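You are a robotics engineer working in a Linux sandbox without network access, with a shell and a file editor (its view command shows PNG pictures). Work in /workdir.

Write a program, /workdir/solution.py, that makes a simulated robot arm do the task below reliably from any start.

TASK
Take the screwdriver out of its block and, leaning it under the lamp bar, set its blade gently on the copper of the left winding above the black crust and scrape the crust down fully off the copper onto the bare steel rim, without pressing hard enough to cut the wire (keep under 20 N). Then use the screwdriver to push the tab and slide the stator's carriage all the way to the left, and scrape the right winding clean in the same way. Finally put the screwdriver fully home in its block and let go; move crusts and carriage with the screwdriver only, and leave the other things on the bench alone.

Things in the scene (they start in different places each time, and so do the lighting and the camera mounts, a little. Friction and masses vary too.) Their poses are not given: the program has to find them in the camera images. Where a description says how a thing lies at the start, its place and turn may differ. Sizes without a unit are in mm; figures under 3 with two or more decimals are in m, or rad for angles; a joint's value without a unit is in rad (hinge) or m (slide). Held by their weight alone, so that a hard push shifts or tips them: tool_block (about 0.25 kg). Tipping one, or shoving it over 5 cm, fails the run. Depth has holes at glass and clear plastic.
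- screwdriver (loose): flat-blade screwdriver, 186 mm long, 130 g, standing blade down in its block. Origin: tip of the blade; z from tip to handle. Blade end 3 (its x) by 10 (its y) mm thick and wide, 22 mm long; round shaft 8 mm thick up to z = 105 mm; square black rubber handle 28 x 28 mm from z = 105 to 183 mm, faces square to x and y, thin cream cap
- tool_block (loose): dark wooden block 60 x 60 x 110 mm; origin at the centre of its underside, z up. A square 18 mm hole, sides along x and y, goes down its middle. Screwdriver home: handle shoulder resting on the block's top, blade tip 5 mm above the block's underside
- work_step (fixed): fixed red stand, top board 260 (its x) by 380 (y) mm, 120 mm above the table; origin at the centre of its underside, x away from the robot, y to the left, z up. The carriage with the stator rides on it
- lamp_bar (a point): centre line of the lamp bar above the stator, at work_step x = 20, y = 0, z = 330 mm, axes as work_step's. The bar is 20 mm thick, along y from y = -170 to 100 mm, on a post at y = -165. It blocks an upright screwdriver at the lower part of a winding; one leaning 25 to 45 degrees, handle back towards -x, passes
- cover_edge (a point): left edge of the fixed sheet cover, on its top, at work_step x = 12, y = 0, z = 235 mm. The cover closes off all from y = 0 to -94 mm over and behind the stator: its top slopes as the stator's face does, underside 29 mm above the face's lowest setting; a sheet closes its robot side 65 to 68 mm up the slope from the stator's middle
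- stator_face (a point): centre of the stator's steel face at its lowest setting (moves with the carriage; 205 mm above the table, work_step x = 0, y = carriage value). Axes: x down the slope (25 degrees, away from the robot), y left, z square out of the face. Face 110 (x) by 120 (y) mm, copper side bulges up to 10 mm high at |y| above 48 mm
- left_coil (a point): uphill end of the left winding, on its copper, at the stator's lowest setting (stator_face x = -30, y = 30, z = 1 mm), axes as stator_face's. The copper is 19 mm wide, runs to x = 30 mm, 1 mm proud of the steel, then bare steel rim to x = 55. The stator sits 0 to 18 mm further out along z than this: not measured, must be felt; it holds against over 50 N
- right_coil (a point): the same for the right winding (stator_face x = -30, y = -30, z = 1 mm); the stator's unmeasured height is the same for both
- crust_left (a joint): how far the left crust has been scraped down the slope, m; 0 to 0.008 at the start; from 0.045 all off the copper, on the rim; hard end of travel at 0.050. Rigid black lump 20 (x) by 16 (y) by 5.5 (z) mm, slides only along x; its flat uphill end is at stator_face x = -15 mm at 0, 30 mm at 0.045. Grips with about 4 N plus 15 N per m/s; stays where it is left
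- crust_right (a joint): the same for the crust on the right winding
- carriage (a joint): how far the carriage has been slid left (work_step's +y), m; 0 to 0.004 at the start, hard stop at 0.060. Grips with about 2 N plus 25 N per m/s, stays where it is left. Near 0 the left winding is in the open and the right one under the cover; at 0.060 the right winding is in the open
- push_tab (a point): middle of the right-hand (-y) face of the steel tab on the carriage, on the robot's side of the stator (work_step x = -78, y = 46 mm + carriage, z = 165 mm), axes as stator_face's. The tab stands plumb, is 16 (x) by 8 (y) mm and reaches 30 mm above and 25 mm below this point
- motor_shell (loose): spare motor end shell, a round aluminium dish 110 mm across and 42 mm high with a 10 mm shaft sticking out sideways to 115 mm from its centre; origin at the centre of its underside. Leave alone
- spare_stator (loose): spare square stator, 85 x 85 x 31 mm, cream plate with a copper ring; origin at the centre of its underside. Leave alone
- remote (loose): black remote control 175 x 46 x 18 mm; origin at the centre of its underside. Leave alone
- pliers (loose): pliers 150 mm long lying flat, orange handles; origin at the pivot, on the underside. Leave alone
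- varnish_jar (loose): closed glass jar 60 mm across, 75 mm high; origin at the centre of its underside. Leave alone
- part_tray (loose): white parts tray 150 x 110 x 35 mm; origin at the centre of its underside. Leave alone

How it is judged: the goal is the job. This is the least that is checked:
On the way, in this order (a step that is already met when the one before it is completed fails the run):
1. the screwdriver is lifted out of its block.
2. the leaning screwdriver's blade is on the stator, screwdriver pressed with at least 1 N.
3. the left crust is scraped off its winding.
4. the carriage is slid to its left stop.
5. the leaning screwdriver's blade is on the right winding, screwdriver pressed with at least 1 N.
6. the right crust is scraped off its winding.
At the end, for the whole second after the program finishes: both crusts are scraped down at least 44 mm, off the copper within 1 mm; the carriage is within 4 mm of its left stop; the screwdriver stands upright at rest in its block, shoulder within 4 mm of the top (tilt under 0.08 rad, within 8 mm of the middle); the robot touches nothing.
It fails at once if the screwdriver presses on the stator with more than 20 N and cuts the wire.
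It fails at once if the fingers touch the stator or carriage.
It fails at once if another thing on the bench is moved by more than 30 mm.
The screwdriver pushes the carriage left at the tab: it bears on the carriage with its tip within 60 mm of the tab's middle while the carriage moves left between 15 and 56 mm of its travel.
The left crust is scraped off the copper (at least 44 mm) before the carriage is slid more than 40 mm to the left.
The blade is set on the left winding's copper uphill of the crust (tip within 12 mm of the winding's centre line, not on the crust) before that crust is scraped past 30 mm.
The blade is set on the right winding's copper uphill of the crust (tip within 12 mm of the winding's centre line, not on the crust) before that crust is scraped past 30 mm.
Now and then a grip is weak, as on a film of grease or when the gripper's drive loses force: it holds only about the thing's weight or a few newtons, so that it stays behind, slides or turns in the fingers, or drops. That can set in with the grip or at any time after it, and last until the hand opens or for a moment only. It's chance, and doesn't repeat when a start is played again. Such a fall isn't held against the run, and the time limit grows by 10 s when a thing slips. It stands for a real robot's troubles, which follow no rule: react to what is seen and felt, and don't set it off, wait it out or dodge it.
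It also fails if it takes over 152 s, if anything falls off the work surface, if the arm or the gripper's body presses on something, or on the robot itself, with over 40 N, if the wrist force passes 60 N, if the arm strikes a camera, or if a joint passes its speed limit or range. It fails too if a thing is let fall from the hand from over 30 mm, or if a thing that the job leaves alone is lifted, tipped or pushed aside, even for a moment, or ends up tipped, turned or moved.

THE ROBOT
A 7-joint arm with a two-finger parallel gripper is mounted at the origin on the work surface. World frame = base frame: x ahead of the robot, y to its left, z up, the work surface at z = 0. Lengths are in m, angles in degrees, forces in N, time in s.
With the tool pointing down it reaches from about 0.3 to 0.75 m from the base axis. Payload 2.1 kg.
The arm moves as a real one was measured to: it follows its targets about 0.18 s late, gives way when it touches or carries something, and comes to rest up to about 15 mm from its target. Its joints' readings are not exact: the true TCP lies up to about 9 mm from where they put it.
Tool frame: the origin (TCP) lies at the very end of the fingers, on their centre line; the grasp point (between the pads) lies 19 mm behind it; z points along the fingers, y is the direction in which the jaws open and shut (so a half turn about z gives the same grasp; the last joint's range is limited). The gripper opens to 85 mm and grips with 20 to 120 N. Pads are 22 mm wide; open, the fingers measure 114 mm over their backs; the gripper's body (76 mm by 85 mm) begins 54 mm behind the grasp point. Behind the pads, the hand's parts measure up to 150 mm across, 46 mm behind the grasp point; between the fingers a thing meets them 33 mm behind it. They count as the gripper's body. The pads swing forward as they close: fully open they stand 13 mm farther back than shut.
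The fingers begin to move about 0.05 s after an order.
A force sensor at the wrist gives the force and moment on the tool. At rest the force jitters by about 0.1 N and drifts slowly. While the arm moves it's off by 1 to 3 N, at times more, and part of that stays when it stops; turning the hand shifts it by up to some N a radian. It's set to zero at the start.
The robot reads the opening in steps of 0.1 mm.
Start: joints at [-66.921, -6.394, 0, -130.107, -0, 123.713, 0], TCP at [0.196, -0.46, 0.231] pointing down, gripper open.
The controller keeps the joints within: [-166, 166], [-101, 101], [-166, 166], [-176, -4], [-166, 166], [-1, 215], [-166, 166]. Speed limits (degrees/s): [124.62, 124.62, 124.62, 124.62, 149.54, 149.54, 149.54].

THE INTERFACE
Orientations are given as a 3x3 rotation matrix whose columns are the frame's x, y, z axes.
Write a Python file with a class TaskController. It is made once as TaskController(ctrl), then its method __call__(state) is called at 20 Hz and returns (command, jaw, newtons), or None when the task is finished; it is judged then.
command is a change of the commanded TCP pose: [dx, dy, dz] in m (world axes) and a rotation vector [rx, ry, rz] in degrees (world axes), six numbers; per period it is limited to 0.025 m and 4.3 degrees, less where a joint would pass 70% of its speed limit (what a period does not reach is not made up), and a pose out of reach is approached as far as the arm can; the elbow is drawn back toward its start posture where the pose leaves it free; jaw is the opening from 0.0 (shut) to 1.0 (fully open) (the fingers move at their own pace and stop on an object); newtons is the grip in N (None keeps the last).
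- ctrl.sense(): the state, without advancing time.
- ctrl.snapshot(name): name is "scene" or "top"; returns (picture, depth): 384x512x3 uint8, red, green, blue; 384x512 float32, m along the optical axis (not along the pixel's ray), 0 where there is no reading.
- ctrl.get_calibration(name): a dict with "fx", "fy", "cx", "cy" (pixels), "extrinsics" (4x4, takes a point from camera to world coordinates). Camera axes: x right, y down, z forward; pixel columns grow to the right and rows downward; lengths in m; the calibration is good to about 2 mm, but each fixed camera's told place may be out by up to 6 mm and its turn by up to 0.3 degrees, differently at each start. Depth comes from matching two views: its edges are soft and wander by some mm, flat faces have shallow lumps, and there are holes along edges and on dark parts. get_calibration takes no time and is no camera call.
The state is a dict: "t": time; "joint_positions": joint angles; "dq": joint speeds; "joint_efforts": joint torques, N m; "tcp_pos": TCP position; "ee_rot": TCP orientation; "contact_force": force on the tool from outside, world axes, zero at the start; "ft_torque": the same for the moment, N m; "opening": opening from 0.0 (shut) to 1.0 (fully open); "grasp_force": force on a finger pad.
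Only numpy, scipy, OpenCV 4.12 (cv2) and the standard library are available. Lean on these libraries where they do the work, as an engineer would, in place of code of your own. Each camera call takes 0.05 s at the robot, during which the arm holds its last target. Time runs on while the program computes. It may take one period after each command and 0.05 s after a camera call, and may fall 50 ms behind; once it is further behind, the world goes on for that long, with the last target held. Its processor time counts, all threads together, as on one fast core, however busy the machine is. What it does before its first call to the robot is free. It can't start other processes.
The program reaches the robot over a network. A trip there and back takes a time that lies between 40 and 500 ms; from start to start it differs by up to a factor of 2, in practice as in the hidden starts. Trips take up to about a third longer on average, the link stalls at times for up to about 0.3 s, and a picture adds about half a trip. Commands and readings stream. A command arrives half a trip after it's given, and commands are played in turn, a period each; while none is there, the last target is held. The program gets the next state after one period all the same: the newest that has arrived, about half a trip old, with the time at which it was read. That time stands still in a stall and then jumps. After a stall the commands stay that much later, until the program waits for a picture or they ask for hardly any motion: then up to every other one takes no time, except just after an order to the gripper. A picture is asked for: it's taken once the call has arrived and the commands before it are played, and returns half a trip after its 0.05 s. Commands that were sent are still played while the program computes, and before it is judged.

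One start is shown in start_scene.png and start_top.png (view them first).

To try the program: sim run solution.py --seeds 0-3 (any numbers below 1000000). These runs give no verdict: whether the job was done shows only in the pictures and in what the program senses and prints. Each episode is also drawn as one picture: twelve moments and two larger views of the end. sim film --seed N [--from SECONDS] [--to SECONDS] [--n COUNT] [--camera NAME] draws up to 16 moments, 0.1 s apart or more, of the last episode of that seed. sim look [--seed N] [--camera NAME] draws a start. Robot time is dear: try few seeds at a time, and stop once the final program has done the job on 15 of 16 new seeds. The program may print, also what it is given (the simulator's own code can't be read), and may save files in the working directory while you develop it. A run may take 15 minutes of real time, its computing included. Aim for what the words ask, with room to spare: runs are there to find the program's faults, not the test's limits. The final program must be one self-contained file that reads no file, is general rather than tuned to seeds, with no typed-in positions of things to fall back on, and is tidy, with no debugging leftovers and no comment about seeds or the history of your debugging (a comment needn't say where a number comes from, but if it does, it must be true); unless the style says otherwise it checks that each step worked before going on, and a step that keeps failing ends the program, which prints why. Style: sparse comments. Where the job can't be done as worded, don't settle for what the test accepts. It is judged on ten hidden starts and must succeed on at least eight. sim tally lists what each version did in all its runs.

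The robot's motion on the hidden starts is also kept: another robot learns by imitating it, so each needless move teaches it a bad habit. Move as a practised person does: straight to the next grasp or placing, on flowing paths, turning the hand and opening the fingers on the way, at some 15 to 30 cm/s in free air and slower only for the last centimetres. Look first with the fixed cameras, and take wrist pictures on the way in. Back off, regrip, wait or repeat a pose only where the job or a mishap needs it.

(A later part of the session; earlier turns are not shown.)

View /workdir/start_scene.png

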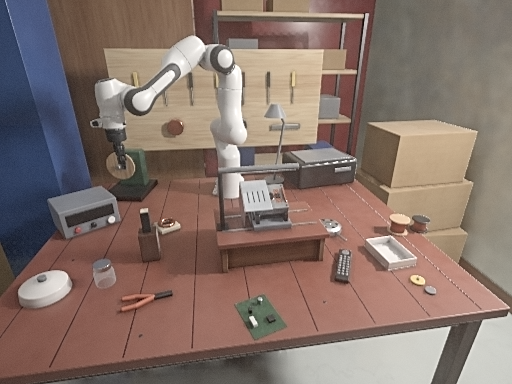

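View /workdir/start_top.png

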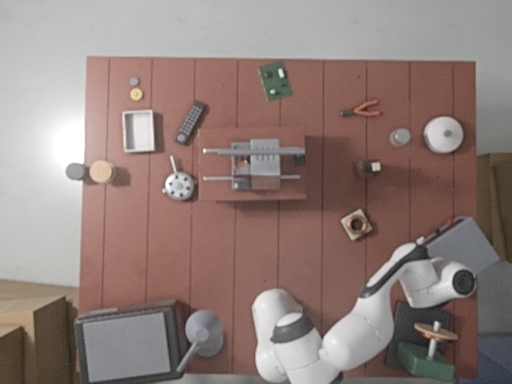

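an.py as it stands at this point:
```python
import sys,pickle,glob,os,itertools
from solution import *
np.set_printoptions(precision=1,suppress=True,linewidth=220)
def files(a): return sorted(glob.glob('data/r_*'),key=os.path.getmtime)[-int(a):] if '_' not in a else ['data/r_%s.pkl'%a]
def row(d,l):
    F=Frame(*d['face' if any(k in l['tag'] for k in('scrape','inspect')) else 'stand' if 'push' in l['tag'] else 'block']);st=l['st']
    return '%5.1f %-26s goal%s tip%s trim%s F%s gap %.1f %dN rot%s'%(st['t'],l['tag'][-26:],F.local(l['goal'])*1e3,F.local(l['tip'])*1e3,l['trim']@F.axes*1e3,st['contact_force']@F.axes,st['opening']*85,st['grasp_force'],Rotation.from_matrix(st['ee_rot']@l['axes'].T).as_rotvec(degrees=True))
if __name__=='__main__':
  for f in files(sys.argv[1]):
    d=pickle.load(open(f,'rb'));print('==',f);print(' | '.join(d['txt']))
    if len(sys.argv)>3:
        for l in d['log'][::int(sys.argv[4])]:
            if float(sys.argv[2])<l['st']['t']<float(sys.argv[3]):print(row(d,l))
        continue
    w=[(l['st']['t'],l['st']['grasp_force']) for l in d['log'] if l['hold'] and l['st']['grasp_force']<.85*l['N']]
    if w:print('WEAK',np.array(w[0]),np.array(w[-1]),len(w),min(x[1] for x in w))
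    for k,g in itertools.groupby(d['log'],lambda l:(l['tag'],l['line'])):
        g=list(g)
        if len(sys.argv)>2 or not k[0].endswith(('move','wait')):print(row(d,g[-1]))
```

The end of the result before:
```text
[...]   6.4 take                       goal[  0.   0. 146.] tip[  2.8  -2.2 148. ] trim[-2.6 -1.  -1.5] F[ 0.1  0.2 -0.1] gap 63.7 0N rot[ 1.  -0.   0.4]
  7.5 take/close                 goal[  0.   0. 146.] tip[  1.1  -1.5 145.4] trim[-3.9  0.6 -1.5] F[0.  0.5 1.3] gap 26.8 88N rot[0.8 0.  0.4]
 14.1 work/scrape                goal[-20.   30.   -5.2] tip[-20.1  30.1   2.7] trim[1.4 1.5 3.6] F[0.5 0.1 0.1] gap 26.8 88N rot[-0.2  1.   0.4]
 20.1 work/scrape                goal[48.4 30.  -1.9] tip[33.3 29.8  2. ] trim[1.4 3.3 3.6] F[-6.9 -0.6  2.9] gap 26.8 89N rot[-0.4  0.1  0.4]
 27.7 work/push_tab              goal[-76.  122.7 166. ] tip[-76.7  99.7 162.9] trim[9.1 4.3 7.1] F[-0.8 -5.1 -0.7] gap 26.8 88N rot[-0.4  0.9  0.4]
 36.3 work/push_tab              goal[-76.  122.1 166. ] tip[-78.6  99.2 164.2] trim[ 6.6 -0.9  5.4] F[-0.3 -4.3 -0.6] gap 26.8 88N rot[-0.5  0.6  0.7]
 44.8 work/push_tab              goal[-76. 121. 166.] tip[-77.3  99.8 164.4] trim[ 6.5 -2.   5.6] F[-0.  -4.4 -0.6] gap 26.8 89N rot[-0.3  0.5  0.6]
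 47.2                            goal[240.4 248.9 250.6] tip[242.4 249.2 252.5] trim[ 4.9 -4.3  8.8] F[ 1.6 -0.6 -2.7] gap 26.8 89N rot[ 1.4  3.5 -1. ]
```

```bash
cd /workdir; cat > vf.py <<'E'
from an import *
T=[]
for f in files(sys.argv[1]):
    d=pickle.load(open(f,'rb'));C=Camera(d['cal']['scene'],d['pics'][1][2]);F=Frame(*d['face'])
    for n,i,h,g0,(g,q) in d['ev'][:4]:
        X,Y=np.mgrid[-.08:.08:.0005,-.02:.14:.0005]
        r=cv2.remap(d['pics'][i][1],C.project(F.world(np.dstack([X,Y,X*0+.001]))).astype('f4'),None,cv2.INTER_CUBIC)[...,::-1].copy()
        r[[50,100,220,270],::4]=(0,255,0);r[::4,[100,220]]=(0,255,0);T.append(r)
while len(T)%4:T.append(T[0]*0)
cv2.imwrite('b.png',np.vstack([np.hstack(T[i:i+4]) for i in range(0,len(T),4)]))
E
python3 vf.py 3; python3 an.py 609_316 7 31 5
```

View /workdir/a.png

View /workdir/b.png

```text
== data/r_609_316.pkl
1.1 carriage 0.0 | 1.1 cap [ 422.6 -317.4   11.2] q=93 | 1.1 cap [ 424.1 -316.3   11.2] q=88 | 3.7 wrist [ 3.1  0.4 -0. ] | 11.6 wrist [-1.5  0.3 -1. ] | 11.6 grip [  3.5 158.5   0.8] q=1.54 | 11.6 crust -10.0 | 22.1 grip [  3.9 155.    0. ] q=1.59 | 22.1 crust 32.2 | 31.0 grip [  3.1 156.    0.5] q=1.35 | 31.0 carriage 0.0 | 39.5 grip [  4.3 156.   -0.2] q=1.57 | 39.5 carriage 0.0 | 48.0 grip [  2.8 157.    0.5] q=1.58 | 48.0 carriage 0.0
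  7.2 take/close                 goal[  0.   0. 146.] tip[  0.9  -1.5 145.3] trim[-3.6  0.2 -1.6] F[ 0.1  0.2 -0.1] gap 38.1 0N rot[0.9 0.1 0.4]
  7.5 take/close                 goal[  0.   0. 146.] tip[  1.1  -1.5 145.4] trim[-3.9  0.6 -1.5] F[0.  0.5 1.3] gap 26.8 88N rot[0.8 0.  0.4]
  7.7 work/move                  goal[-0.  -0.4 14.5] tip[1.3 0.  5. ] trim[-4.2  0.3 -1.3] F[0.3 0.5 2.3] gap 26.8 88N rot[0.6 0.  0.4]
  8.0 work/move                  goal[-0.  -0.1 61.1] tip[ 1.3 -0.   5. ] trim[-4.5  0.2 -1.2] F[0.1 0.4 2.3] gap 26.8 88N rot[ 0.2 -0.   0.5]
  8.2 work/move                  goal[ -0.   -0.  122.5] tip[ 1.3 -0.1  5. ] trim[-4.7  0.2 -1.1] F[0.5 0.5 1. ] gap 26.8 88N rot[-0.  -0.1  0.5]
  8.5 work/move                  goal[  3.5   6.7 182.8] tip[-0.7 -0.9 11.6] trim[-4.8  0.3 -1.1] F[-0.8 -0.  -3.1] gap 26.8 88N rot[-0.1  0.5  0.8]
  8.7 work/move                  goal[ 21.2  39.8 227. ] tip[-3.9 -1.3 43.9] trim[-4.8  0.3 -1.1] F[-0.5 -2.7 -4.2] gap 26.8 88N rot[-0.1  3.8  3.4]
  9.0 work/move                  goal[ 44.7  84.2 252.3] tip[ -5.4  -2.9 129.3] trim[-4.8  0.3 -1.1] F[-1.1 -1.7  0.3] gap 26.8 88N rot[-0.6  7.8  6.8]
  9.2 work/move                  goal[ 69.9 131.6 267.2] tip[ -2.6   3.2 179.9] trim[-4.8  0.3 -1.1] F[-0.  -1.5 -1. ] gap 26.8 88N rot[-0.9 11.5 10.4]
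  9.4 work/move                  goal[ 96.9 178.9 276.6] tip[ 15.   28.5 219. ] trim[-4.8  0.3 -1.1] F[-1.8 -0.3  0.4] gap 26.8 88N rot[-0.8 13.6 12.3]
  9.7 work/move                  goal[130.5 221.5 281.3] tip[ 48.9  86.8 256.3] trim[-4.8  0.3 -1.1] F[-1.1 -0.3 -2. ] gap 26.8 88N rot[-0.3 14.2 12.1]
 10.0 work/move                  goal[174.2 251.9 277.3] tip[ 73.6 137.6 269.5] trim[-4.8  0.3 -1.1] F[-1.9  1.4 -2.6] gap 26.8 88N rot[ 0.1 16.1 11.6]
 10.2 work/move                  goal[221.7 255.7 260.9] tip[100.  182.8 276.3] trim[-4.8  0.3 -1.1] F[-0.2  1.3 -2. ] gap 26.8 88N rot[ 0.4 17.1  9.6]
 10.5 work/move                  goal[239.7 249.8 251.7] tip[137.6 227.8 278.4] trim[-4.8  0.3 -1.1] F[ 1.   0.8 -1. ] gap 26.8 88N rot[ 0.3 13.3  5.8]
 10.7 work/inspect/wait          goal[-24.  30.  28.] tip[-85.9   7.   21.6] trim[-3.7 -1.7 -2.9] F[1.3 0.2 1.3] gap 26.8 88N rot[-0.2  7.9  3. ]
 11.7 work/scrape                goal[-23.6  26.6  24.9] tip[-31.1  22.7  17.2] trim[-3.7 -1.7 -2.9] F[ 0.9 -0.1 -1. ] gap 26.8 88N rot[0.  1.3 0.5]
 12.0 work/scrape                goal[-21.2  28.9  19.9] tip[-31.1  22.8  17.2] trim[-3.3 -1.1 -0.1] F[ 0.8  0.  -0.9] gap 26.8 88N rot[0.  1.3 0.5]
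 12.2 work/scrape                goal[-20.4  29.6  14.9] tip[-31.1  22.8  17.2] trim[-2.  -0.7  2.3] F[ 0.7 -0.1 -0.9] gap 26.8 88N rot[0.  1.3 0.5]
 12.5 work/scrape                goal[-20.1  29.9  10.7] tip[-29.   25.   15.5] trim[0.1 0.3 3.1] F[ 0.4  0.4 -0.9] gap 26.8 88N rot[-0.1  1.3  0.5]
 12.8 work/scrape                goal[-20.   30.    7.5] tip[-26.   27.3  12.9] trim[1.4 0.9 3.6] F[ 0.3 -0.2 -0.8] gap 26.8 88N rot[-0.1  1.4  0.5]
 13.0 work/scrape                goal[-20.   30.    5.1] tip[-23.8  28.1  10.2] trim[1.4 1.2 3.6] F[ 0.7 -0.4 -0.6] gap 26.8 88N rot[-0.1  1.4  0.5]
 13.2 work/scrape                goal[-20.   30.    2.9] tip[-21.6  29.2   6.8] trim[1.4 1.4 3.6] F[ 0.9  0.  -1.1] gap 26.8 88N rot[-0.1  1.4  0.5]
 13.5 work/scrape                goal[-20.   30.    0.6] tip[-20.7  29.6   4.6] trim[1.4 1.5 3.6] F[ 0.5  0.2 -0.8] gap 26.8 88N rot[-0.1  1.4  0.5]
 13.7 work/scrape                goal[-20.   30.   -1.6] tip[-20.5  29.9   2.9] trim[1.4 1.5 3.6] F[ 0.8 -0.  -0.5] gap 26.8 88N rot[-0.1  1.4  0.5]
 14.0 work/scrape                goal[-20.   30.   -3.9] tip[-20.2  30.    2.8] trim[1.4 1.5 3.6] F[ 0.3 -0.1  0.2] gap 26.8 88N rot[-0.2  1.1  0.4]
 14.2 work/scrape/wait           goal[-20.   30.   -5.2] tip[-20.   30.1   2.7] trim[1.4 1.4 3.6] F[0.5 0.2 0.3] gap 26.8 88N rot[-0.2  0.9  0.4]
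 14.5 work/scrape                goal[-17.   30.   -5.2] tip[-19.6  30.2   2.6] trim[1.4 1.4 3.6] F[0.4 0.1 0.9] gap 26.8 88N rot[-0.3  0.7  0.4]
 14.7 work/scrape                goal[-12.   30.   -5.2] tip[-19.3  30.3   2.5] trim[1.4 1.3 3.6] F[ 0.4 -0.3  1.2] gap 26.8 88N rot[-0.3  0.5  0.5]
 15.0 work/scrape                goal[-8.2 30.  -5.2] tip[-19.1  30.3   2.5] trim[1.4 1.3 3.6] F[ 0.2 -0.1  1. ] gap 26.8 88N rot[-0.3  0.4  0.5]
 15.2 work/scrape                goal[-4.3 30.  -5.5] tip[-16.8  29.9   2.4] trim[1.4 1.3 3.6] F[ 0.3 -0.2  1.6] gap 26.8 88N rot[-0.4  0.3  0.4]
 15.5 work/scrape                goal[ 0.3 30.  -5.7] tip[-11.6  29.2   2.4] trim[1.4 1.5 3.6] F[-3.5 -0.1  3.4] gap 26.8 89N rot[-0.4 -0.1  0.5]
 15.7 work/scrape                goal[ 1.7 30.  -5.5] tip[-11.4  29.2   2.4] trim[1.4 1.7 3.6] F[-3.5  0.1  3.1] gap 26.8 89N rot[-0.5 -0.1  0.4]
 15.9 work/scrape                goal[ 5.2 30.  -5.3] tip[-10.4  29.2   2.4] trim[1.4 1.8 3.6] F[-4.1  0.4  3.1] gap 26.8 89N rot[-0.5 -0.2  0.4]
 16.2 work/scrape                goal[ 8.7 30.  -5. ] tip[-6.6 29.3  2.4] trim[1.4 1.9 3.6] F[-3.9 -0.1  3.5] gap 26.8 89N rot[-0.5 -0.3  0.5]
 16.5 work/scrape                goal[10.4 30.  -4.7] tip[-4.9 29.3  2.4] trim[1.4 2.  3.6] F[-4.3 -0.   3.3] gap 26.8 89N rot[-0.5 -0.3  0.4]
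 16.8 work/scrape                goal[14.3 30.  -4.4] tip[-1.2 29.3  2.4] trim[1.4 2.1 3.6] F[-4.4  0.2  3.4] gap 26.8 89N rot[-0.5 -0.3  0.4]
 16.9 work/scrape                goal[17.5 30.  -4.1] tip[ 1.4 29.3  2.5] trim[1.4 2.3 3.6] F[-3.8 -0.3  3.4] gap 26.8 89N rot[-0.5 -0.3  0.4]
 17.2 work/scrape                goal[19.5 30.  -3.8] tip[ 3.7 29.3  2.5] trim[1.4 2.4 3.6] F[-4.  -0.3  3.4] gap 26.8 89N rot[-0.5 -0.2  0.4]
 17.5 work/scrape                goal[23.6 30.  -3.6] tip[ 6.9 29.4  2.5] trim[1.4 2.5 3.6] F[-3.8 -0.3  3.1] gap 26.8 89N rot[-0.5 -0.2  0.4]
 17.7 work/scrape                goal[26.2 30.  -3.5] tip[10.2 29.4  2.6] trim[1.4 2.6 3.6] F[-4.2  0.   2.9] gap 26.8 89N rot[-0.5 -0.2  0.4]
 18.0 work/scrape                goal[28.6 30.  -3.3] tip[12.5 29.4  2.6] trim[1.4 2.7 3.6] F[-4.3  0.1  3. ] gap 26.8 89N rot[-0.5 -0.1  0.4]
 18.2 work/scrape                goal[32.5 30.  -3.1] tip[15.5 29.4  2.6] trim[1.4 2.8 3.6] F[-4.1 -0.6  2.7] gap 26.8 89N rot[-0.5 -0.1  0.4]
 18.5 work/scrape                goal[34.8 30.  -2.9] tip[18.8 29.4  2.6] trim[1.4 2.9 3.6] F[-4.1 -0.5  3.1] gap 26.8 89N rot[-0.5 -0.1  0.4]
 18.8 work/scrape                goal[37.7 30.  -2.6] tip[21.3 29.4  2.6] trim[1.4 3.  3.6] F[-4.2 -0.4  3.3] gap 26.8 89N rot[-0.5 -0.1  0.4]
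 18.9 work/scrape                goal[41.  30.  -2.5] tip[23.5 29.5  2.6] trim[1.4 3.1 3.6] F[-3.8 -0.1  3.2] gap 26.8 89N rot[-0.5 -0.   0.4]
 19.2 work/scrape                goal[42.8 30.  -2.3] tip[26.7 29.5  2.7] trim[1.4 3.1 3.6] F[-4.3 -0.2  3.2] gap 26.8 89N rot[-0.4 -0.   0.4]
 19.5 work/scrape                goal[44.5 30.  -2.2] tip[29.7 29.5  2.5] trim[1.4 3.2 3.6] F[-2.7 -0.1  2.4] gap 26.8 88N rot[-0.4  0.1  0.4]
 19.7 work/scrape                goal[46.3 30.  -2.1] tip[32.8 29.6  1.8] trim[1.4 3.3 3.6] F[-4.1 -0.4  2.9] gap 26.8 89N rot[-0.4  0.1  0.4]
 19.9 work/scrape                goal[48. 30. -2.] tip[33.3 29.8  2. ] trim[1.4 3.3 3.6] F[-6.4 -0.6  2.9] gap 26.8 89N rot[-0.4  0.1  0.4]
 20.2 work/scrape/move           goal[46.9 30.  -0.4] tip[33.3 29.8  2. ] trim[1.4 3.3 3.6] F[-7.7 -0.7  3.2] gap 26.8 89N rot[-0.4  0.1  0.4]
 20.5 work/scrape/move           goal[32.5 30.  10.6] tip[33.5 29.9  2.1] trim[1.4 3.3 3.6] F[-9.5 -0.7  3.3] gap 26.8 89N rot[-0.4  0.1  0.4]
 20.8 work/scrape/move           goal[ 6.7 30.  21.8] tip[33.6 29.9  2.2] trim[1.4 3.3 3.6] F[-10.3  -0.8   3.2] gap 26.8 89N rot[-0.4  0.1  0.4]
 21.0 work/scrape/move           goal[-17.1  30.   27.1] tip[33.4 29.9  2.4] trim[1.4 3.4 3.6] F[-4.3 -0.9  0.7] gap 26.8 89N rot[-0.4  0.1  0.3]
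 21.2 work/scrape/move           goal[-24.  30.  28.] tip[31.8 31.   4.1] trim[1.4 3.3 3.6] F[ 1.4 -0.3 -0.7] gap 26.8 88N rot[-0.3  0.4  0.4]
 21.5 work/inspect/wait          goal[-24.  30.  28.] tip[13.9 31.2 17.3] trim[1.4 3.3 3.6] F[ 0.5 -0.2 -1.8] gap 26.8 88N rot[-0.9  0.7  0.4]
 22.4 work/push_tab/move         goal[ -7.8  31.6 254.9] tip[  3.   30.9 250.9] trim[2.3 3.4 2.1] F[ 0.3  0.3 -1.1] gap 26.8 88N rot[-1.2  0.5  0.2]
 22.6 work/push_tab/move         goal[-24.1  30.9 262.9] tip[  3.   31.  250.9] trim[1.  3.6 2.3] F[ 0.3  0.1 -1.2] gap 26.8 88N rot[-1.7 -2.1  0.3]
 22.9 work/push_tab/move         goal[-56.5  29.6 275.1] tip[  2.9  31.1 250.8] trim[-1.7  3.7  3.6] F[ 0.2  0.3 -0.9] gap 26.8 88N rot[-2.6 -7.5  0.5]
 23.1 work/push_tab/move         goal[-88.   28.2 269.9] tip[ -3.4  30.5 248.4] trim[-2.5  3.8  5. ] F[-0.   0.6 -1.3] gap 26.8 88N rot[ -3.6 -13.2   0.4]
 23.4 work/push_tab/move         goal[-87.2  28.  231.9] tip[-36.3  26.9 256.9] trim[-0.8  4.3  6.1] F[ 0.3  0.1 -1. ] gap 26.8 88N rot[ -3.4 -11.6  -0.9]
 23.6 work/push_tab/move         goal[-81.2  28.  193.5] tip[-73.7  24.5 270.3] trim[-0.8  4.3  6.1] F[-0.7 -0.2 -1. ] gap 26.8 88N rot[-2.7 -7.2 -1.5]
 23.9 work/push_tab/move         goal[-76.6  28.  168.9] tip[-93.4  22.7 257.2] trim[-0.8  4.3  6.1] F[ 0.5  0.3 -1. ] gap 26.8 88N rot[-1.9 -3.2 -1.5]
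 24.1 work/push_tab/wait         goal[-76.  28. 166.] tip[-94.5  21.7 236.9] trim[-0.8  4.3  6.1] F[-0.7  0.4 -2.2] gap 26.8 88N rot[-1.7 -1.2 -1.5]
 24.4 work/push_tab/wait         goal[-76.  28. 166.] tip[-83.4  24.7 191.6] trim[-0.8  4.3  6.1] F[-0.1 -0.1 -2.1] gap 26.8 88N rot[-1.2  0.7 -1.4]
 24.6 work/push_tab              goal[-76.   36.7 166. ] tip[-80.4  25.9 173. ] trim[0.  4.3 6.1] F[ 0.7  0.3 -1.1] gap 26.8 88N rot[-1.   1.2 -1.3]
 24.9 work/push_tab              goal[-76.   45.5 166. ] tip[-79.   26.4 170.6] trim[0.7 4.3 5.4] F[ 0.   0.1 -1.3] gap 26.8 88N rot[-0.9  1.  -1.2]
 25.1 work/push_tab              goal[-76.   54.2 166. ] tip[-78.9  26.4 170.5] trim[1.2 4.3 4.1] F[ 0.2 -0.3 -1.2] gap 26.8 88N rot[-0.9  1.  -1.2]
 25.4 work/push_tab              goal[-76.  63. 166.] tip[-79.4  31.8 170.5] trim[1.6 4.3 3.2] F[ 0.   0.5 -1.3] gap 26.8 88N rot[-0.9  0.9 -0.7]
 25.6 work/push_tab              goal[-76.   71.7 166. ] tip[-80.   38.8 169.2] trim[2.4 4.3 2.8] F[ 0.2 -1.6 -1. ] gap 26.8 88N rot[-0.9  0.9  0.1]
 25.8 work/push_tab              goal[-76.   78.7 166. ] tip[-80.5  40.  167.9] trim[3.3 4.3 3. ] F[ 0.3 -2.3 -0.7] gap 26.8 88N rot[-0.9  1.   0.2]
 26.1 work/push_tab              goal[-76.   85.7 166. ] tip[-81.8  48.  165.1] trim[4.4 4.3 3.3] F[ 0.9 -3.4 -0.6] gap 26.8 88N rot[-0.9  1.1  0.4]
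 26.4 work/push_tab              goal[-76.   94.5 166. ] tip[-83.1  58.  163.1] trim[5.8 4.3 4.1] F[ 1.1 -3.7 -0.6] gap 26.8 88N rot[-0.7  1.1  0.5]
 26.7 work/push_tab              goal[-76.  103.2 166. ] tip[-82.8  67.5 162.7] trim[7.  4.3 4.7] F[-0.2 -1.4 -0.5] gap 26.8 88N rot[-0.6  1.   0.5]
 26.9 work/push_tab              goal[-76. 112. 166.] tip[-82.1  73.8 162.4] trim[8.  4.3 5.3] F[-0.3 -2.5 -1.3] gap 26.8 88N rot[-0.4  1.   0.4]
 27.2 work/push_tab              goal[-76.  116.1 166. ] tip[-80.9  83.6 162.3] trim[8.8 4.3 5.9] F[-0.3 -3.7 -1.2] gap 26.8 88N rot[-0.2  1.   0.4]
 27.4 work/push_tab              goal[-76.  119.1 166. ] tip[-79.5  91.3 162.5] trim[9.1 4.3 6.5] F[-0.5 -2.8 -1.6] gap 26.8 88N rot[-0.1  0.9  0.4]
 27.6 work/push_tab              goal[-76.  122.1 166. ] tip[-77.6  99.9 162.9] trim[9.2 4.3 7. ] F[-0.7 -4.6 -0.4] gap 26.8 88N rot[-0.1  0.8  0.5]
 27.9 work/push_tab/move         goal[-76.3 119.9 166.5] tip[-76.   99.8 162.9] trim[8.9 4.3 7.5] F[-0.7 -5.7 -1.1] gap 26.8 88N rot[-0.6  1.   0.3]
 28.1 work/push_tab/move         goal[-79.4  99.3 178.9] tip[-76.   99.9 163. ] trim[8.9 4.3 8. ] F[-0.5 -6.1 -1.2] gap 26.8 88N rot[-0.8  1.4  0.2]
 28.4 work/push_tab/move         goal[-84.   82.5 212.6] tip[-76.  100.1 163. ] trim[8.9 4.3 8.6] F[-0.3 -7.3 -1.3] gap 26.8 88N rot[-0.8  2.6  0.1]
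 28.4 work/push_tab/move         goal[-87.9  75.1 250.2] tip[-76.  100.1 163. ] trim[ 8.4  4.3 10.6] F[-0.7 -7.4 -1. ] gap 26.8 88N rot[-0.6  3.9  0.1]
 28.9 work/push_tab/move         goal[-78.1  63.8 282.1] tip[-71.7  97.8 168.5] trim[ 8.   4.3 11.9] F[-0.3  0.3 -1.5] gap 26.8 88N rot[ 0.4  6.9 -0.4]
 29.1 work/push_tab/move         goal[-48.1  48.2 278.8] tip[-73.5  90.3 186.4] trim[ 8.   4.3 11.9] F[ 1.7  1.1 -1.9] gap 26.8 88N rot[ 1.8 11.8 -1.1]
 29.4 work/push_tab/move         goal[-19.8  36.  262.3] tip[-73.5  78.8 237.9] trim[ 8.   4.3 11.9] F[-0.2 -1.5  0.6] gap 26.8 88N rot[ 2.8 14.1 -1.5]
 29.6 work/push_tab/move         goal[ -5.7  30.4 252.1] tip[-74.6  75.6 266.9] trim[ 8.   4.3 11.9] F[-1.   0.7 -0.9] gap 26.8 88N rot[ 3.2 14.7 -1.4]
 29.9 work/inspect/wait          goal[-24.  30.  28.] tip[-87.4  67.1  44. ] trim[ 2.3  4.3 14.2] F[ 0.   0.3 -0.3] gap 26.8 88N rot[ 3.2 10.5 -1.2]
 30.1 work/push_tab/move         goal[ -4.3  29.4 250.7] tip[ -0.8  36.8 255.6] trim[ 7.6  3.8 11.6] F[-0.5 -0.4 -0.3] gap 26.8 88N rot[ 2.   5.5 -1.2]
```

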